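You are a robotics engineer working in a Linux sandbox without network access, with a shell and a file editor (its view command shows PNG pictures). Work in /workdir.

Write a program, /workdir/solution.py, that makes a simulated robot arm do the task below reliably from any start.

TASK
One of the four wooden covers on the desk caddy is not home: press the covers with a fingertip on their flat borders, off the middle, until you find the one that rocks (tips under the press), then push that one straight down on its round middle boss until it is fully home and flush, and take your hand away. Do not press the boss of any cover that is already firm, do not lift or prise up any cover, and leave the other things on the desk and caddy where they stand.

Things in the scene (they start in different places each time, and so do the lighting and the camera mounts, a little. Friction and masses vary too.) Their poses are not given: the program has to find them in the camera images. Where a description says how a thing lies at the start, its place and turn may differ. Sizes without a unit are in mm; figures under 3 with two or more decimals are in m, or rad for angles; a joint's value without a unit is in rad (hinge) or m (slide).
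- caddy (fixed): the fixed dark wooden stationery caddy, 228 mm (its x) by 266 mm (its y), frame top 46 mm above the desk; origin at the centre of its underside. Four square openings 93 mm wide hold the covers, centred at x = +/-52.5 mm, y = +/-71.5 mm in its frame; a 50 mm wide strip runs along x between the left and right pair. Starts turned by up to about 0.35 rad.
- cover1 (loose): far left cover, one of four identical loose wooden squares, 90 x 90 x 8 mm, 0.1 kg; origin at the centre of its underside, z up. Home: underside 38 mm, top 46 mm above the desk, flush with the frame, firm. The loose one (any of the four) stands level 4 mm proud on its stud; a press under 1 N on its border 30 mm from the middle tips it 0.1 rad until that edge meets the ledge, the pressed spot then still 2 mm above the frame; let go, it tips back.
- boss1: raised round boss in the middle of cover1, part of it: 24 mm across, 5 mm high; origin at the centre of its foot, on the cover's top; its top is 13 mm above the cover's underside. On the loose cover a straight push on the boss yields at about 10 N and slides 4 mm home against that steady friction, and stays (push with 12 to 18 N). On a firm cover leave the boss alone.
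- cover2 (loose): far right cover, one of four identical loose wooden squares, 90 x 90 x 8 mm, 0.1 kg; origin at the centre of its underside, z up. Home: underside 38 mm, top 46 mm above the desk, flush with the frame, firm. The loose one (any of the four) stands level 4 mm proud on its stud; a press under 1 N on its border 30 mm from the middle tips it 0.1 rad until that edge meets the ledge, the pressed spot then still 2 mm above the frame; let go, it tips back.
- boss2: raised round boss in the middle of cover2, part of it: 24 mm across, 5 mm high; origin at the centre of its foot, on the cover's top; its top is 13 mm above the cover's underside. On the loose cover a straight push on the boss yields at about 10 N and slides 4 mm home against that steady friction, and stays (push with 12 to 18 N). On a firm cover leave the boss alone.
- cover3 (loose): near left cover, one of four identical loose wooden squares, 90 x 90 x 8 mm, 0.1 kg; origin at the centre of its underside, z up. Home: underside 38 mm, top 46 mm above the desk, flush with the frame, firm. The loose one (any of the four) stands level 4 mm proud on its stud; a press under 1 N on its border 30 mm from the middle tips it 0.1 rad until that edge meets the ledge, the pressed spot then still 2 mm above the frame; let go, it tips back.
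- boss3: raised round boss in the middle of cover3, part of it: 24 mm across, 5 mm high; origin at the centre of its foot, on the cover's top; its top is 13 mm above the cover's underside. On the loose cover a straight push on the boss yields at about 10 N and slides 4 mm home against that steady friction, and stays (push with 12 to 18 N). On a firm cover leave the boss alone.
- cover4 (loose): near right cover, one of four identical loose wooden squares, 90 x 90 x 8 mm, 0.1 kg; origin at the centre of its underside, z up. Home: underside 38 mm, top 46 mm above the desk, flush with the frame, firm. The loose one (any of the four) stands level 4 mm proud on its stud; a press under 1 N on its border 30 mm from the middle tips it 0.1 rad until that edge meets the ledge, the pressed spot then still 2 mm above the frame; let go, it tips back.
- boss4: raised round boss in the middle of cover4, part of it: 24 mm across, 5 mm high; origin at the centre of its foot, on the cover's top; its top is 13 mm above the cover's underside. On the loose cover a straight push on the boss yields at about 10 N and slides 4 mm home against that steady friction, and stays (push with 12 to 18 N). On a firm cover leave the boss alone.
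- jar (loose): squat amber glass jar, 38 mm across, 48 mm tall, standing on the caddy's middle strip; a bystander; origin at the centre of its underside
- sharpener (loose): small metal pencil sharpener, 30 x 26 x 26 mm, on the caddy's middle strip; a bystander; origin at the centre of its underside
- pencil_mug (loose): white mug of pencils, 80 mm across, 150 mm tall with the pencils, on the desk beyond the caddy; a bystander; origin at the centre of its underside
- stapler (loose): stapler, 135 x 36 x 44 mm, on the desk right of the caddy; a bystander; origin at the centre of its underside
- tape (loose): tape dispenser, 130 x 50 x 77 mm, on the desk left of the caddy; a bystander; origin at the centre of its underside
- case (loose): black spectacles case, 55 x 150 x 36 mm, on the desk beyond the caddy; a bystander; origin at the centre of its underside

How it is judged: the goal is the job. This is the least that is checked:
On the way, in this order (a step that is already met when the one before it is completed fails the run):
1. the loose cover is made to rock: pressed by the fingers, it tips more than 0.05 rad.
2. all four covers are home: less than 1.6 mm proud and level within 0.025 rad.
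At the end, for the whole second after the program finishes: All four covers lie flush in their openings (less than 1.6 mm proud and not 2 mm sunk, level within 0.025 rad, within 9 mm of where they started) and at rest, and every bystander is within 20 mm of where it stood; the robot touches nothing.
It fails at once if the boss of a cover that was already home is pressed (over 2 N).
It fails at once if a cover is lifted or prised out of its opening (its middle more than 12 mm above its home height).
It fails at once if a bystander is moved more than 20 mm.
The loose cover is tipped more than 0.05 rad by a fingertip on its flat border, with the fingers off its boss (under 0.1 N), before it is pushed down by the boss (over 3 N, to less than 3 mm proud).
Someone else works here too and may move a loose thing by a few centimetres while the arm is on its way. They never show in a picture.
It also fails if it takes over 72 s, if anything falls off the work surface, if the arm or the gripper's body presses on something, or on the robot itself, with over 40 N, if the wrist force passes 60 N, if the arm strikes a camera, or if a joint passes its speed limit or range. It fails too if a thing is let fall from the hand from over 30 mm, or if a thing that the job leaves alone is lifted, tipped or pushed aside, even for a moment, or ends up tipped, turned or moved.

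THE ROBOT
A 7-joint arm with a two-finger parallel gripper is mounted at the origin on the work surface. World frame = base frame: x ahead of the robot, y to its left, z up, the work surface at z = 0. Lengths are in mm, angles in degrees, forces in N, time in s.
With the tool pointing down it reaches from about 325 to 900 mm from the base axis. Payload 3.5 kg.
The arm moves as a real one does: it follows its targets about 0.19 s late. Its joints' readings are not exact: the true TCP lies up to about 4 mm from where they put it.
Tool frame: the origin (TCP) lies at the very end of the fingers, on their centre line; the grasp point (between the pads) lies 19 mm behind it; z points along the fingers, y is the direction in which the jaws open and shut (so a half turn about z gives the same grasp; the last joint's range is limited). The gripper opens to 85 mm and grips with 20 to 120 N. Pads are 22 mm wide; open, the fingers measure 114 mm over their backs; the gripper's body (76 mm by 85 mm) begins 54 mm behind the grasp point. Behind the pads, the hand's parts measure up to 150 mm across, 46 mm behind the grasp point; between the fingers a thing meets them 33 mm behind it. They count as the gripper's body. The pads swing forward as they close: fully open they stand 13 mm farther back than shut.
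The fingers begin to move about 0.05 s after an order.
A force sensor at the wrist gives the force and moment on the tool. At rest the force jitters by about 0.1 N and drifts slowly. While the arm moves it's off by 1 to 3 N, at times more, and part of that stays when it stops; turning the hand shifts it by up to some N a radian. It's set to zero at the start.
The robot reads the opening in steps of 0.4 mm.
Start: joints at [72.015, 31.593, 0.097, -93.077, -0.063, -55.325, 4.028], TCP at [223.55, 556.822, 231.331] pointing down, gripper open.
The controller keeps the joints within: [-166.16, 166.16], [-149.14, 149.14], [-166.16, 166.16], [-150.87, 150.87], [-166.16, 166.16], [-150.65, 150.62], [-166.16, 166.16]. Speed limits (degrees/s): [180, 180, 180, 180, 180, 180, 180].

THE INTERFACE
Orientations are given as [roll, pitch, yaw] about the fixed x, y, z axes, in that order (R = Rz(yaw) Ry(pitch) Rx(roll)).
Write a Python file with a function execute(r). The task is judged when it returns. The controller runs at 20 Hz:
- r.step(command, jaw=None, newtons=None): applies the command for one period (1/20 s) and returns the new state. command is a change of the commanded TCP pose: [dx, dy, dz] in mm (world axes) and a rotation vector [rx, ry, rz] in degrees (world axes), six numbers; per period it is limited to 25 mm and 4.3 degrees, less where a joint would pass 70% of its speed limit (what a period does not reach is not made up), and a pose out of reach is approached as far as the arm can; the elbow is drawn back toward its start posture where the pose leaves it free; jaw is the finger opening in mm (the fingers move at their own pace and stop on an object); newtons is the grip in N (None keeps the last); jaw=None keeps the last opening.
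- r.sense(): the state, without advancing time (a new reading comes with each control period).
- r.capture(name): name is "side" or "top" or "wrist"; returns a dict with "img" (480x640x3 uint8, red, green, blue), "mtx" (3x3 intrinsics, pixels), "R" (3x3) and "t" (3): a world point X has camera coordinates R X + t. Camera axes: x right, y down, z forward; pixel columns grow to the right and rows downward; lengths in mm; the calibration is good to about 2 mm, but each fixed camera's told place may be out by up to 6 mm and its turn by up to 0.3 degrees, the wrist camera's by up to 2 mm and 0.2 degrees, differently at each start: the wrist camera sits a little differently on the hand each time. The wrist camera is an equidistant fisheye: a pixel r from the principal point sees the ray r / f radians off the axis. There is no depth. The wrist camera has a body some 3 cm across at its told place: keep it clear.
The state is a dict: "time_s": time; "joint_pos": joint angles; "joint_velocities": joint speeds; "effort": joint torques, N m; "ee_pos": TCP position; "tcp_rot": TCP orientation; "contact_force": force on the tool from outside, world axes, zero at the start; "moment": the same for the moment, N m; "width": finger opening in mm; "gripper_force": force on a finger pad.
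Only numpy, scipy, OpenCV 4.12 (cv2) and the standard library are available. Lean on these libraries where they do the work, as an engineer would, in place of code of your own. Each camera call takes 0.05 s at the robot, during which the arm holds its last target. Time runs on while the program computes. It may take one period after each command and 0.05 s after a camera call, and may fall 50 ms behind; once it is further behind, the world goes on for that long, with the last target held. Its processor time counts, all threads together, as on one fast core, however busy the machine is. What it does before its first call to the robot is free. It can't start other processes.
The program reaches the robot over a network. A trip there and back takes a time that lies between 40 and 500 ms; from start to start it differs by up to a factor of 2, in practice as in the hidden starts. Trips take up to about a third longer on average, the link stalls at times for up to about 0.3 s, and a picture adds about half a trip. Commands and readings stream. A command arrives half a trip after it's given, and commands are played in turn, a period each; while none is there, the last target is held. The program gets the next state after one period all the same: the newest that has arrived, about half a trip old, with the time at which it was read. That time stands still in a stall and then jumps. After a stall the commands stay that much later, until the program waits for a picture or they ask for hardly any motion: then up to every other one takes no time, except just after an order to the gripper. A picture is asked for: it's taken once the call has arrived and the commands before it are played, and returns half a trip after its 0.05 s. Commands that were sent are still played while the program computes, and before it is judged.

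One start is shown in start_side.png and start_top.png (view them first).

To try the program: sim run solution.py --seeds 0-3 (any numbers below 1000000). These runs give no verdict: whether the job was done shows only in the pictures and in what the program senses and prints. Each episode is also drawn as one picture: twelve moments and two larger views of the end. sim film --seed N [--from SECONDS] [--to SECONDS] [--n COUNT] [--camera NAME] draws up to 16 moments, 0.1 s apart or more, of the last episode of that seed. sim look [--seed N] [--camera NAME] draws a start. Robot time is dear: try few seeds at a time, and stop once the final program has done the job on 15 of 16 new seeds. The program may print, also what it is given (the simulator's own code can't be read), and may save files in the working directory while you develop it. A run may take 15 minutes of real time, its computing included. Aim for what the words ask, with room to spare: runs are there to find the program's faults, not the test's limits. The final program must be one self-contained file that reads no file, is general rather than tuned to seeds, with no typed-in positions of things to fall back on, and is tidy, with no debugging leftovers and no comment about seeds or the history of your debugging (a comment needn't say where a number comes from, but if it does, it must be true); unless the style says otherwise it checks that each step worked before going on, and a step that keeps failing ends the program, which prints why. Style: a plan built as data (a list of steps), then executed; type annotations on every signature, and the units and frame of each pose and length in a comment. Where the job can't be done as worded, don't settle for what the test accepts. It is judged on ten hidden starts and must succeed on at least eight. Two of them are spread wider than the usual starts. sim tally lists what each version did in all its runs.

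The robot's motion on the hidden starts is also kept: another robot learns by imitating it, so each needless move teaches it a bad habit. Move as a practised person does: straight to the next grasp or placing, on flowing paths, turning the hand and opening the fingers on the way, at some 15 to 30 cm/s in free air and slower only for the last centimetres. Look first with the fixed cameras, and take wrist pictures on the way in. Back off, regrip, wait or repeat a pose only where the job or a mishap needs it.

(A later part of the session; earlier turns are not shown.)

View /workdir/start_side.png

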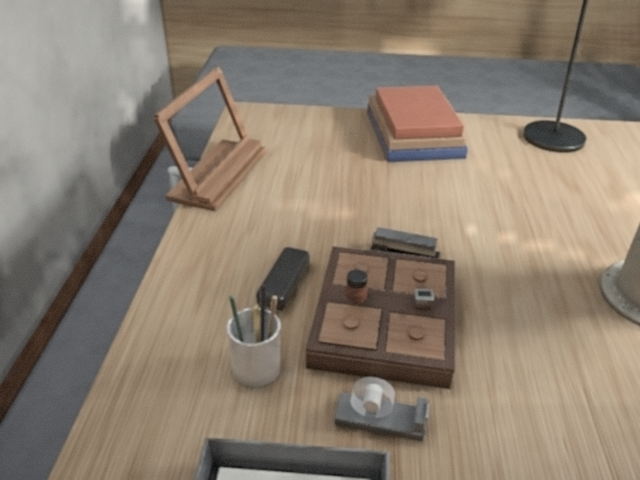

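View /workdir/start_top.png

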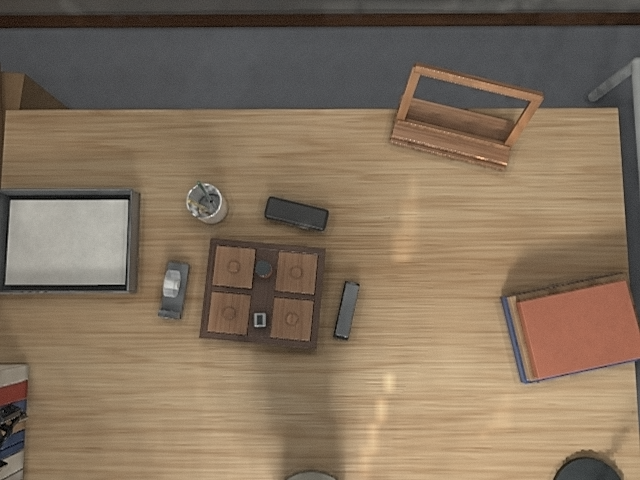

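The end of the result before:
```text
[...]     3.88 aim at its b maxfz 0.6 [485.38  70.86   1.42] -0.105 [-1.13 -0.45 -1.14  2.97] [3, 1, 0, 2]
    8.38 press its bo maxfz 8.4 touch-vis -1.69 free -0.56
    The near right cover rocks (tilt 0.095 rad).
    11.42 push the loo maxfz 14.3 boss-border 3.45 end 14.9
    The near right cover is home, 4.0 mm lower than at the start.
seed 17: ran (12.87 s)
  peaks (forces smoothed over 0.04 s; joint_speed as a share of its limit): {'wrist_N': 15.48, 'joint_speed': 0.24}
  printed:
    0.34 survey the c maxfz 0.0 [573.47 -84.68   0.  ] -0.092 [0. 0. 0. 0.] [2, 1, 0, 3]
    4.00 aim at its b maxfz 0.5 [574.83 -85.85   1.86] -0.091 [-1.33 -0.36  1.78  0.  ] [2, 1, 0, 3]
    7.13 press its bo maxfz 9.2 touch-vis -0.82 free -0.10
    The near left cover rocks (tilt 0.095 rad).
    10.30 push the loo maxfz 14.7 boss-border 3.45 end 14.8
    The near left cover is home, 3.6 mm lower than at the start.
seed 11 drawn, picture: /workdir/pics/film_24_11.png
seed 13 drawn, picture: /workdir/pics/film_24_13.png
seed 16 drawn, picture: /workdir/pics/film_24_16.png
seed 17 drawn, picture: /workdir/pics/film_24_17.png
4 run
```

```bash
cd /workdir; sim film --seed 16 --from 3 --to 14 --n 16 --camera wrist; cat solution.py
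```

View /workdir/pics/film_24_16.png

```text
picture: /workdir/pics/part_0_16.png
"""Find the caddy's loose cover by rocking it, then push it home by its boss.

The fixed cameras locate the caddy and rank the covers by how proud they look.
The shut fingers press the borders in that order until the wrist camera sees a
cover tip. Only that cover's boss is pushed.

Units: mm, rad, N and s unless a comment says otherwise.
Frames: "world" is the robot's base frame. "caddy" has its origin at the centre
of the caddy's underside, x towards the far covers, y towards the left ones, z up.
"""
from __future__ import annotations

from collections import deque
from dataclasses import dataclass, field
from functools import partial
from typing import Any, Callable

import cv2
import numpy as np
from scipy.interpolate import BPoly, make_interp_spline
from scipy.optimize import least_squares
from scipy.spatial.transform import Rotation

# The caddy: mm, caddy frame.
FRAME_TOP = 46.0
FRAME_HALF = np.array([114.0, 133.0])
COVER_CENTRES = np.array([[52.5, 71.5], [52.5, -71.5], [-52.5, 71.5], [-52.5, -71.5]])
COVER_NAMES = ("far left", "far right", "near left", "near right")
COVER_HALF = 45.0
BOSS_HEIGHT = 5.0       # above its cover
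LOOSE_PROUD = 4.0       # top of the level loose cover above the frame
TIPPED_PROUD = 1.7      # fingertip above the frame when it holds the loose cover tipped

# The hand's way: mm, caddy frame.
BORDER_OFFSET = -32.0   # along x, from a cover's middle to the spot that is pressed
LOOK_HEIGHT = 95.0      # TCP height for wrist pictures
ARC_HEIGHT = 190.0      # control points of the paths that clear the jar
HOP_HEIGHT = 20.0       # control points of the hop onto the boss, above the pressed spot
CLEAR_HEIGHT = 130.0    # TCP height at the end
BOSS_CLEARANCE = 1.5    # above the boss at the end of that hop
SIGHT_MARGIN = 3.0      # allowance for error in a height taken from the wrist camera

# Motion.
PERIOD = 0.05           # s
LOOP_DELAY = 6          # periods from a command to the reading that shows it
TRAVEL_SPEED = 280.0    # mm/s
NEAR_SPEED = 90.0       # mm/s
SLIDE_SPEED = 6.0       # mm/s, while the loose cover slides home
SETTLED_SPEED = 4.0     # mm/s
ACCELERATION = 500.0    # mm/s^2

# Touch.
ARM_STIFFNESS = 4.4e6   # N mm: divided by the reach squared, the vertical stiffness in N/mm
LOADING_RATE = 40.0     # N/s, at most, on meeting something rigid
TOUCH_FORCE = 1.8       # N
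BORDER_FORCE = 3.5      # N
BOSS_FORCE = 15.0       # N
MAX_BOSS_FORCE = 17.0   # N, should the cover stick
FORCE_TOLERANCE = 1.0   # N
BUMP_FORCE = 25.0       # N, ends a guarded move
TRACKING_ERROR = 0.4    # mm between the commanded and the measured TCP at rest
STILL_TRAVEL = 0.1      # mm in four readings: less counts as at rest
HOME_TOLERANCE = 1.0    # mm

# What a picture must show.
ROCKED_TILT = 0.05      # rad
FLUSH_PROUD = 1.6       # mm
MIN_MATCH = 0.4         # correlation of a pattern with the picture it is sought in
MIN_SUPPORT = 0.5       # share of the visible edge points that agree with a fit

# Outline of the shut gripper in the wrist picture, with a margin: pixels.
GRIPPER_OUTLINE = np.array([[0, 425], [130, 360], [185, 355], [195, 315], [220, 298], [280, 298],
                            [303, 315], [308, 365], [345, 368], [530, 479], [0, 479]], np.int32)


class StepFailed(Exception):
    """A step did not do what it should; it may be tried again."""


class Unsafe(Exception):
    """The hand met something unexpected; the job must end."""


# ---------------------------------------------------------------- seeing

@dataclass(frozen=True)
class Caddy:
    """The caddy's pose and the heights of its covers."""
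    origin: np.ndarray                                              # mm, world
    yaw: float                                                      # rad, about world z
    proud: np.ndarray = field(default_factory=lambda: np.zeros(4))  # mm, above the frame

    def to_world(self, points: np.ndarray) -> np.ndarray:
        """Points (..., 3) in mm from the caddy frame to the world frame."""
        cos, sin = np.cos(self.yaw), np.sin(self.yaw)
        return points @ np.array([[cos, sin, 0], [-sin, cos, 0], [0, 0, 1]]) + self.origin

    def spot(self, cover: int, offset: float, height: float) -> np.ndarray:
        """World point (mm) at a caddy-frame x offset from a cover's middle and a height (mm)."""
        x, y = COVER_CENTRES[cover]
        return self.to_world(np.array([x + offset, y, height]))


@dataclass(frozen=True)
class Edges:
    """Points on the outlines of the covers and the frame, one row each."""
    points: np.ndarray   # mm, caddy frame, with all covers home
    normals: np.ndarray  # unit vectors, caddy frame, out of the outline
    member: np.ndarray   # four columns: 1 for the cover the point is on; all 0 for the frame

    def subset(self, keep: np.ndarray) -> Edges:
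        """The rows that a mask keeps."""
        return Edges(self.points[keep], self.normals[keep], self.member[keep])

    def placed(self, caddy: Caddy) -> np.ndarray:
        """The points in the caddy frame (mm), with each cover at its height."""
        return self.points + np.outer(self.member @ caddy.proud, [0, 0, 1])


def model_edges() -> Edges:
    """Sample the top edges of the covers and the frame."""
    outlines = [(centre, np.full(2, COVER_HALF), member)
                for centre, member in zip(COVER_CENTRES, np.eye(4))]
    outlines.append((np.zeros(2), FRAME_HALF, np.zeros(4)))
    rows = []
    for centre, half, member in outlines:
        for normal in np.array([[1, 0], [-1, 0], [0, 1], [0, -1]]):
            for along in np.linspace(-0.88, 0.88, 16):
                x, y = centre + half * (normal + along * normal[::-1])
                rows.append([x, y, FRAME_TOP, *normal, 0, *member])
    return Edges(*np.hsplit(np.array(rows), [3, 6]))


EDGES = model_edges()

# Groups of a fit's unknowns, which are x, y, z, yaw and the four covers' heights.
PLACE = [0, 1, 3]
HEIGHTS = [4, 5, 6, 7]
EVERYTHING = list(range(8))


@dataclass(frozen=True)
class View:
    """A picture and its calibration."""
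    red: np.ndarray          # the channel in which covers and frame differ most
    usable: np.ndarray       # 1 where the gripper is not in the way
    intrinsics: np.ndarray   # pixels
    rotation: np.ndarray     # world to camera
    translation: np.ndarray  # mm, world to camera
    fisheye: bool

    @staticmethod
    def of(shot: dict[str, np.ndarray], wrist: bool) -> View:
        """Wrap what the robot's capture call returns."""
        red = shot["img"][..., 0].astype(np.float32)
        usable = np.ones_like(red)
        if wrist:
            cv2.fillPoly(usable, [GRIPPER_OUTLINE], 0)
        return View(cv2.GaussianBlur(red, (0, 0), 0.7), usable,
                    shot["mtx"], shot["R"], shot["t"], wrist)

    def project(self, points: np.ndarray) -> np.ndarray:
        """Pixels (..., 2) of world points (..., 3) in mm."""
        rays = points @ self.rotation.T + self.translation
        if self.fisheye:
            off_axis = np.hypot(rays[..., 0], rays[..., 1]) + 1e-9
            scale = np.arctan2(off_axis, rays[..., 2]) / off_axis
        else:
            scale = 1 / rays[..., 2]
        focal, centre = np.diag(self.intrinsics)[:2], self.intrinsics[:2, 2]
        return rays[..., :2] * scale[..., None] * focal + centre


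def sample(image: np.ndarray, pixels: np.ndarray) -> np.ndarray:
    """The image's values on a grid of pixels (rows, columns, 2); 0 outside it."""
    return cv2.remap(image, pixels.astype(np.float32), None, cv2.INTER_LINEAR)


def match_caddy(view: View) -> Caddy:
    """Rough pose of the caddy: its light and dark pattern sought over the arm's reach."""
    cell = 4.0                                       # mm per pixel of the plan view
    half = 125                                       # pixels
    middle = np.array([600.0, 0.0, FRAME_TOP])       # mm, world: middle of the plan view
    x, y = np.mgrid[-half:half + 1, -half:half + 1] * cell
    pixels = view.project(np.dstack([x, y, np.zeros_like(x)]) + middle)
    plan = np.log(sample(view.red, pixels) + 10)

    rows, columns = 32, 37                           # pixels: half size of the pattern
    x, y = np.abs(np.mgrid[-rows:rows + 1, -columns:columns + 1]) * cell
    on_desk = (x > FRAME_HALF[0]) | (y > FRAME_HALF[1])
    on_cover = np.maximum(abs(x - COVER_CENTRES[0, 0]), abs(y - COVER_CENTRES[0, 1])) < COVER_HALF
    pattern = (on_desk + 0.7 * on_cover).astype(np.float32)

    matches = []
    for degrees in range(-42, 43, 3):
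        turn = cv2.getRotationMatrix2D((half, half), degrees, 1)
        turned = cv2.warpAffine(plan, turn, plan.shape, flags=cv2.INTER_LINEAR | cv2.WARP_INVERSE_MAP)
        _, score, _, corner = cv2.minMaxLoc(cv2.matchTemplate(turned, pattern, cv2.TM_CCOEFF_NORMED))
        column, row = turn @ [corner[0] + columns, corner[1] + rows, 1]
        matches.append((score, row, column, degrees))
    score, row, column, degrees = max(matches)
    if score < MIN_MATCH:
        raise StepFailed(f"no caddy in the top picture (best match {score:.2f})")
    origin = middle + [(row - half) * cell, (column - half) * cell, -FRAME_TOP]
    return Caddy(origin, np.radians(degrees))


def find_edges(view: View, caddy: Caddy, model: Edges,
               reach: float) -> tuple[Edges, np.ndarray, np.ndarray, int]:
    """Seek each model edge in the picture, up to `reach` mm to either side of it.

    Returns the edge points found, their pixels, the edges' unit normals in the
    picture, and the number of points that were in view.
    """
    points, normals = model.placed(caddy), model.normals
    tangents = np.cross([0, 0, 1], normals)
    offsets = np.linspace(-reach, reach, 49)
    lines = points[:, None] + offsets[:, None] * normals[:, None]
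    grids = [view.project(caddy.to_world(lines + shift * tangents[:, None])) for shift in (-1.5, 0, 1.5)]
    profile = np.mean([sample(view.red, grid) for grid in grids], axis=0)
    clear = sample(view.usable, grids[1]) > 0.99

    # Going outwards, a cover's edge turns darker and the frame's edge lighter.
    on_cover = model.member.any(axis=1)
    slope = np.gradient(profile, axis=1) * np.where(on_cover, -1, 1)[:, None] * clear
    peak = slope[:, 1:-1].argmax(axis=1) + 1
    index = np.arange(len(points))
    before, at, after = (slope[index, peak + k] for k in (-1, 0, 1))
    fraction = 0.5 * (before - after) / np.minimum(before - 2 * at + after, -1e-6)
    offset = offsets[peak] + np.clip(fraction, -1, 1) * (offsets[1] - offsets[0])

    # Where the frame's side wall shows, its top edge is dark against dark.
    camera = -view.rotation.T @ view.translation
    world = caddy.to_world(points)
    facing = np.sum((camera - world) * (caddy.to_world(normals) - caddy.origin), axis=1) > 0
    visible = (clear.mean(axis=1) > 0.9) & (on_cover | ~facing)
    pixel_step = np.linalg.norm(grids[1][:, 1] - grids[1][:, 0], axis=1)
    sharp = at / pixel_step > 0.03 * profile.mean(axis=1)
    keep = visible & sharp & (at >= before) & (at >= after)

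    pixels = view.project(caddy.to_world(points + offset[:, None] * normals))
    along = (grids[2] - grids[0])[:, len(offsets) // 2]
    across = along[:, ::-1] * [1, -1] / np.linalg.norm(along, axis=1, keepdims=True)
    return model.subset(keep), pixels[keep], across[keep], int(visible.sum())


def fit_caddy(view: View, guess: Caddy, rounds: list[tuple[float, list[int]]],
              model: Edges = EDGES) -> Caddy:
    """Fit the caddy's pose and its covers' heights to the edges in a picture.

    Each round gives a search distance (mm) and the unknowns that it may change.
    """
    def changed(change: np.ndarray) -> np.ndarray:
        return values + change @ np.eye(len(values))[free]

    def unpack(unknowns: np.ndarray) -> Caddy:
        return Caddy(unknowns[:3], unknowns[3] / FRAME_HALF[1], unknowns[4:])

    def misfit(change: np.ndarray) -> np.ndarray:
        caddy = unpack(changed(change))
        error = view.project(caddy.to_world(edges.placed(caddy))) - pixels
        return np.concatenate([np.sum(error * across, axis=1), (changed(change) - start) * prior_weight])

    # The unknowns are all in mm: the yaw is the distance by which it moves the frame's end.
    values = start = np.array([*guess.origin, guess.yaw * FRAME_HALF[1], *guess.proud])
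    prior_weight = np.array([0.02, 0.02, 0.1, 0.02, 0.1, 0.1, 0.1, 0.1])  # pixels per mm
    for reach, free in rounds:
        edges, pixels, across, visible = find_edges(view, unpack(values), model, reach)
        tolerance = reach / (5.0 if view.fisheye else 12.0)  # pixels
        fit = least_squares(misfit, np.zeros(len(free)), loss="cauchy", f_scale=tolerance,
                            x_scale=5.0, ftol=1e-3, max_nfev=20)
        values = changed(fit.x)
    agreeing = int(np.sum(np.abs(fit.fun[:len(pixels)]) < 1.5))
    if agreeing < max(MIN_SUPPORT * visible, 24):
        raise StepFailed(f"only {agreeing} of {visible} edge points fit the caddy")
    return unpack(values)


def grain(view: View, caddy: Caddy, cover: int, tilt: float, margin: float) -> np.ndarray:
    """Plan view of the wood grain on a cover's left border, were the cover tilted so.

    `tilt` is in rad, near edge down; `margin` (mm) widens the strip along caddy y.
    """
    cell = 0.4                                                  # mm per pixel
    y, x = np.mgrid[14 - margin:35 + margin:cell, -40:40:cell]  # mm, from the cover's middle
    middle = [*COVER_CENTRES[cover], FRAME_TOP + caddy.proud[cover]]
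    points = caddy.to_world(np.dstack([x, y, tilt * x]) + middle)
    strip = np.log(sample(view.red, view.project(points)) + 10)
    strip = cv2.blur(strip, (9, 1))
    detail = strip - cv2.blur(strip, (1, 9))
    return np.tanh(detail / (3 * np.median(np.abs(detail)) + 1e-6))


def measure_tilt(before: View, pressed: View, caddy: Caddy, cover: int) -> float:
    """How far (rad) a cover has tipped: the tilt at which its grain matches the earlier picture."""
    level = grain(before, caddy, cover, 0.0, 0.0)
    tilts = np.arange(-0.05, 0.15, 0.005)
    scores = [cv2.matchTemplate(grain(pressed, caddy, cover, tilt, 2.0), level, cv2.TM_CCOEFF_NORMED).max()
              for tilt in tilts]
    if max(scores) < MIN_MATCH:
        raise StepFailed(f"the cover's grain is not recognised (best match {max(scores):.2f})")
    return float(tilts[np.argmax(scores)])


# ---------------------------------------------------------------- moving

class Arm:
    """Smooth moves and gentle presses with shut fingers. Positions: mm, world frame."""

    def __init__(self, robot: Any) -> None:
        self.robot = robot
        self.state = robot.sense()
        self.target = self.position               # commanded TCP position
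        self.attitude = self.measured_attitude    # commanded TCP orientation
        self.recent_fz = deque([0.0], maxlen=5)   # N, world z
        self.free_fz = 0.0                        # N, the reading with nothing touched

    @property
    def position(self) -> np.ndarray:
        """Measured TCP position."""
        return np.array(self.state["ee_pos"], float)

    @property
    def measured_attitude(self) -> Rotation:
        """Measured TCP orientation, world frame."""
        return Rotation.from_euler("xyz", self.state["tcp_rot"], degrees=True)

    @property
    def load(self) -> float:
        """Upward force on the fingers, N."""
        return self.recent_fz[-1] - self.free_fz

    def look(self, camera: str) -> View:
        """Take a picture."""
        return View.of(self.robot.capture(camera), wrist=camera == "wrist")

    def tare(self) -> None:
        """Zero the force as the descending arm slows down just above its target."""
        for _ in range(round(1.0 / PERIOD)):
            if self.position[2] - self.target[2] < SIGHT_MARGIN / 2:
                break
            self.command(self.target)
        self.free_fz = float(np.median(self.recent_fz))

    def command(self, target: np.ndarray, turn: np.ndarray | None = None) -> None:
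        """One period: aim at a position and turn by a rotation vector (rad, world)."""
        turn = np.zeros(3) if turn is None else turn
        self.state = self.robot.step([*(target - self.target), *np.degrees(turn)], jaw=0.0)
        self.target = target
        self.attitude = Rotation.from_rotvec(turn) * self.attitude
        self.recent_fz.append(float(self.state["contact_force"][2]))

    def settle(self) -> None:
        """Let the arm catch up, then count further moves from where it really is."""
        for _ in range(round(1.5 / PERIOD)):
            time, position = self.state["time_s"], self.position
            self.command(self.target)
            if np.linalg.norm(self.position - position) < SETTLED_SPEED * (self.state["time_s"] - time):
                break
        self.target, self.attitude = self.position, self.measured_attitude

    def glide(self, controls: list[np.ndarray], speed: float,
              attitude: Rotation | None = None, guarded: bool = True) -> None:
        """Follow the Bezier curve from here through `controls`, at up to `speed` mm/s.

        The hand turns to `attitude` on the way. A guarded move ends the job on a bump.
        """
        curve = BPoly(np.array([self.target, *controls])[:, None], [0, 1])(np.linspace(0, 1, 200))
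        travelled = np.append(0, np.cumsum(np.linalg.norm(np.diff(curve, axis=0), axis=1)))
        length = max(travelled[-1], 1e-6)
        ramp = np.pi / 2 * min(speed, np.sqrt(length * ACCELERATION * 2 / np.pi)) / ACCELERATION  # s
        duration = max(length / speed + ramp, 2 * ramp, PERIOD)
        times = np.arange(PERIOD / 2, duration, PERIOD)
        pace = np.sin(np.pi / 2 * np.minimum(np.minimum(times, duration - times) / ramp, 1)) ** 2
        pace /= pace.sum()
        path = make_interp_spline(travelled, curve, k=1)(np.cumsum(pace) * length)
        turn = np.zeros(3) if attitude is None else (attitude * self.attitude.inv()).as_rotvec()
        for point, share in zip(path, pace):
            self.command(point, share * turn)
            if guarded and np.linalg.norm(self.state["contact_force"]) > BUMP_FORCE:
                raise Unsafe("the hand bumped into something")

    def press(self, force: float, floor: float) -> float:
        """Press down until `force` (N) is borne at rest; return the TCP's height there.

        Fails if the TCP sinks below the world height `floor` first.
        """
        stiffness = ARM_STIFFNESS / np.sum(self.target[:2] ** 2)   # N/mm
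        creep = LOADING_RATE / stiffness * PERIOD                  # mm per period
        lead = force / stiffness + creep * LOOP_DELAY + TRACKING_ERROR
        commanded = deque([self.target[2]] * LOOP_DELAY, maxlen=LOOP_DELAY)
        heights: deque[float] = deque(maxlen=4)
        for _ in range(round(12.0 / PERIOD)):
            # The arm is a spring: limiting the command's lead limits the force, even in a stall.
            height = np.clip(self.position[2] - lead, self.target[2] - creep, self.target[2])
            if self.load > TOUCH_FORCE:
                # The force just read is the answer to a command given LOOP_DELAY ago.
                height = max(height, commanded[0] - (force - self.load) / stiffness)
            commanded.append(height)
            time = self.state["time_s"]
            self.command(np.append(self.target[:2], height))
            if self.state["time_s"] == time:
                continue
            if self.position[2] < floor:
                raise StepFailed("the fingers met no firm support where it should be")
            if self.load > force - FORCE_TOLERANCE:
                heights.append(self.position[2])
            else:
                heights.clear()
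            if len(heights) == heights.maxlen and np.ptp(heights) < STILL_TRAVEL:
                return heights[-1]
        raise StepFailed(f"the press did not steady at {force} N")


# ---------------------------------------------------------------- the job

class Job:
    """The actions of the plan, and what they have found out so far."""
    caddy: Caddy          # latest estimate
    from_side: Caddy      # as the side camera saw it at the start
    order: list[int]      # the covers, proudest first
    cover: int            # the one being worked on
    untouched: View       # wrist picture of that cover before the press
    border_height: float  # mm, world: TCP height with its border pressed down

    def __init__(self, robot: Any) -> None:
        self.arm = Arm(robot)
        self.found_loose = False

    def searching(self) -> bool:
        """Whether the loose cover is still to be found."""
        return not self.found_loose

    def hand_attitude(self) -> Rotation:
        """Pointing down, jaws along the strip so that the knuckles pass beside the jar."""
        return Rotation.from_euler("xyz", [np.pi, 0, self.caddy.yaw + np.pi / 2])

    def survey(self) -> None:
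        """Locate the caddy and rank its covers with the fixed cameras."""
        top, side = self.arm.look("top"), self.arm.look("side")
        above = fit_caddy(top, match_caddy(top), [(9, PLACE), (5, PLACE)])
        self.from_side = fit_caddy(side, above, [(28, PLACE), (14, PLACE), (8, PLACE + HEIGHTS),
                                                 (6, PLACE + HEIGHTS)])
        self.caddy = Caddy((above.origin + self.from_side.origin) / 2, above.yaw)
        self.order = [int(cover) for cover in np.argsort(-self.from_side.proud)]

    def reach(self, rank: int) -> None:
        """Arc over to the cover of that rank, shutting the fingers and turning on the way."""
        self.cover = self.order[rank]
        start = self.arm.target
        goal = self.caddy.spot(self.cover, BORDER_OFFSET, LOOK_HEIGHT)
        self.arm.glide([np.append(start[:2], max(start[2], ARC_HEIGHT)),
                        np.append(goal[:2], ARC_HEIGHT), goal], TRAVEL_SPEED, self.hand_attitude())

    def aim(self) -> None:
        """Refine the caddy's pose with the wrist camera, and check where the hand is."""
        self.untouched = self.arm.look("wrist")
        level = Caddy(self.caddy.origin * [1, 1, 0], self.caddy.yaw)
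        self.caddy = fit_caddy(self.untouched, level, [(24, PLACE), (9, EVERYTHING), (4, EVERYTHING)])
        self.arm.settle()
        if self.arm.state["width"] > 2.0:
            raise StepFailed("the fingers are not shut")
        if np.linalg.norm(self.arm.position - self.caddy.spot(self.cover, BORDER_OFFSET, LOOK_HEIGHT)) > 40:
            raise StepFailed("the hand is not over the cover")

    def press_border(self) -> None:
        """Come down on the cover's near border and press it lightly."""
        top = FRAME_TOP + self.caddy.proud[self.cover]
        goal = self.caddy.spot(self.cover, BORDER_OFFSET, top + SIGHT_MARGIN)
        self.arm.glide([goal + [0, 0, 20], goal], NEAR_SPEED, self.hand_attitude())
        self.arm.tare()
        self.border_height = self.arm.press(BORDER_FORCE, floor=goal[2] - 2 * SIGHT_MARGIN - LOOSE_PROUD)

    def watch_tilt(self) -> None:
        """See whether the cover has tipped under the fingertip."""
        tilt = measure_tilt(self.untouched, self.arm.look("wrist"), self.caddy, self.cover)
        self.found_loose = tilt > ROCKED_TILT
        print(f"The {COVER_NAMES[self.cover]} cover {'rocks' if self.found_loose else 'is firm'}"
              f" (tilt {tilt:.3f} rad).")

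    def push_home(self) -> None:
        """Hop onto the loose cover's boss and push it straight down to its stop."""
        if not self.found_loose:
            raise StepFailed("none of the covers rocked")
        centre = self.caddy.spot(self.cover, 0.0, 0.0)[:2]
        home = self.border_height - TIPPED_PROUD + BOSS_HEIGHT   # mm, world: boss top when flush
        apex = self.border_height + HOP_HEIGHT
        self.arm.glide([np.append(self.arm.target[:2], apex), np.append(centre, apex),
                        np.append(centre, home + LOOSE_PROUD + BOSS_CLEARANCE)], NEAR_SPEED)
        self.arm.glide([np.append(centre, home + TRACKING_ERROR)], SLIDE_SPEED)
        reached = self.arm.press(BOSS_FORCE, floor=home - BOSS_HEIGHT / 2)
        if reached > home + HOME_TOLERANCE:
            reached = self.arm.press(MAX_BOSS_FORCE, floor=home - BOSS_HEIGHT / 2)
        if reached > home + HOME_TOLERANCE:
            raise StepFailed(f"the cover sticks {reached - home:.1f} mm short of home")

    def withdraw(self) -> None:
        """Lift the hand straight up, clear of the caddy and what stands on it."""
        x, y, z = self.arm.target
        self.arm.glide([np.array([x, y, max(z + 10, CLEAR_HEIGHT)])], TRAVEL_SPEED, guarded=False)

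    def confirm_flush(self) -> None:
        """See with the side camera that the cover has stayed down."""
        outline = EDGES.subset(EDGES.member[:, self.cover] > 0)
        now = fit_caddy(self.arm.look("side"), self.from_side, [(10, HEIGHTS), (6, HEIGHTS)], outline)
        drop = self.from_side.proud[self.cover] - now.proud[self.cover]
        if drop < LOOSE_PROUD - FLUSH_PROUD:
            raise StepFailed(f"the cover looks only {drop:.1f} mm lower than at the start")
        print(f"The {COVER_NAMES[self.cover]} cover is home, {drop:.1f} mm lower than at the start.")


@dataclass(frozen=True)
class Step:
    """One entry of the plan."""
    name: str
    action: Callable[[], None]
    tries: int = 1
    when: Callable[[], bool] | None = None   # the step is skipped if this says no


def build_plan(job: Job) -> list[Step]:
    """The whole job as a list of steps."""
    plan = [Step("survey the caddy", job.survey, tries=3)]
    for rank in range(len(COVER_CENTRES)):
        plan += [Step("reach for a cover", partial(job.reach, rank), when=job.searching),
                 Step("aim at its border", job.aim, tries=3, when=job.searching),
                 Step("press its border", job.press_border, when=job.searching),
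                 Step("see whether it rocks", job.watch_tilt, tries=3, when=job.searching)]
    return plan + [Step("push the loose cover home", job.push_home),
                   Step("take the hand away", job.withdraw),
                   Step("see that the cover is flush", job.confirm_flush, tries=3)]


def run_step(step: Step) -> bool:
    """Carry out a step; print why and return False if it fails for good."""
    for attempt in range(1, step.tries + 1):
        try:
            step.action()
            return True
        except StepFailed as failure:
            print(f"Could not {step.name} (try {attempt} of {step.tries}): {failure}.")
        except Unsafe as failure:
            print(f"Could not {step.name}: {failure}.")
            break
    return False


def execute(r: Any) -> None:
    """Build the plan and carry it out."""
    job = Job(r)
    for step in build_plan(job):
        if (step.when is None or step.when()) and not run_step(step):
            print("Giving up.")
            if job.arm.target[2] < CLEAR_HEIGHT:
                job.withdraw()
            return
```

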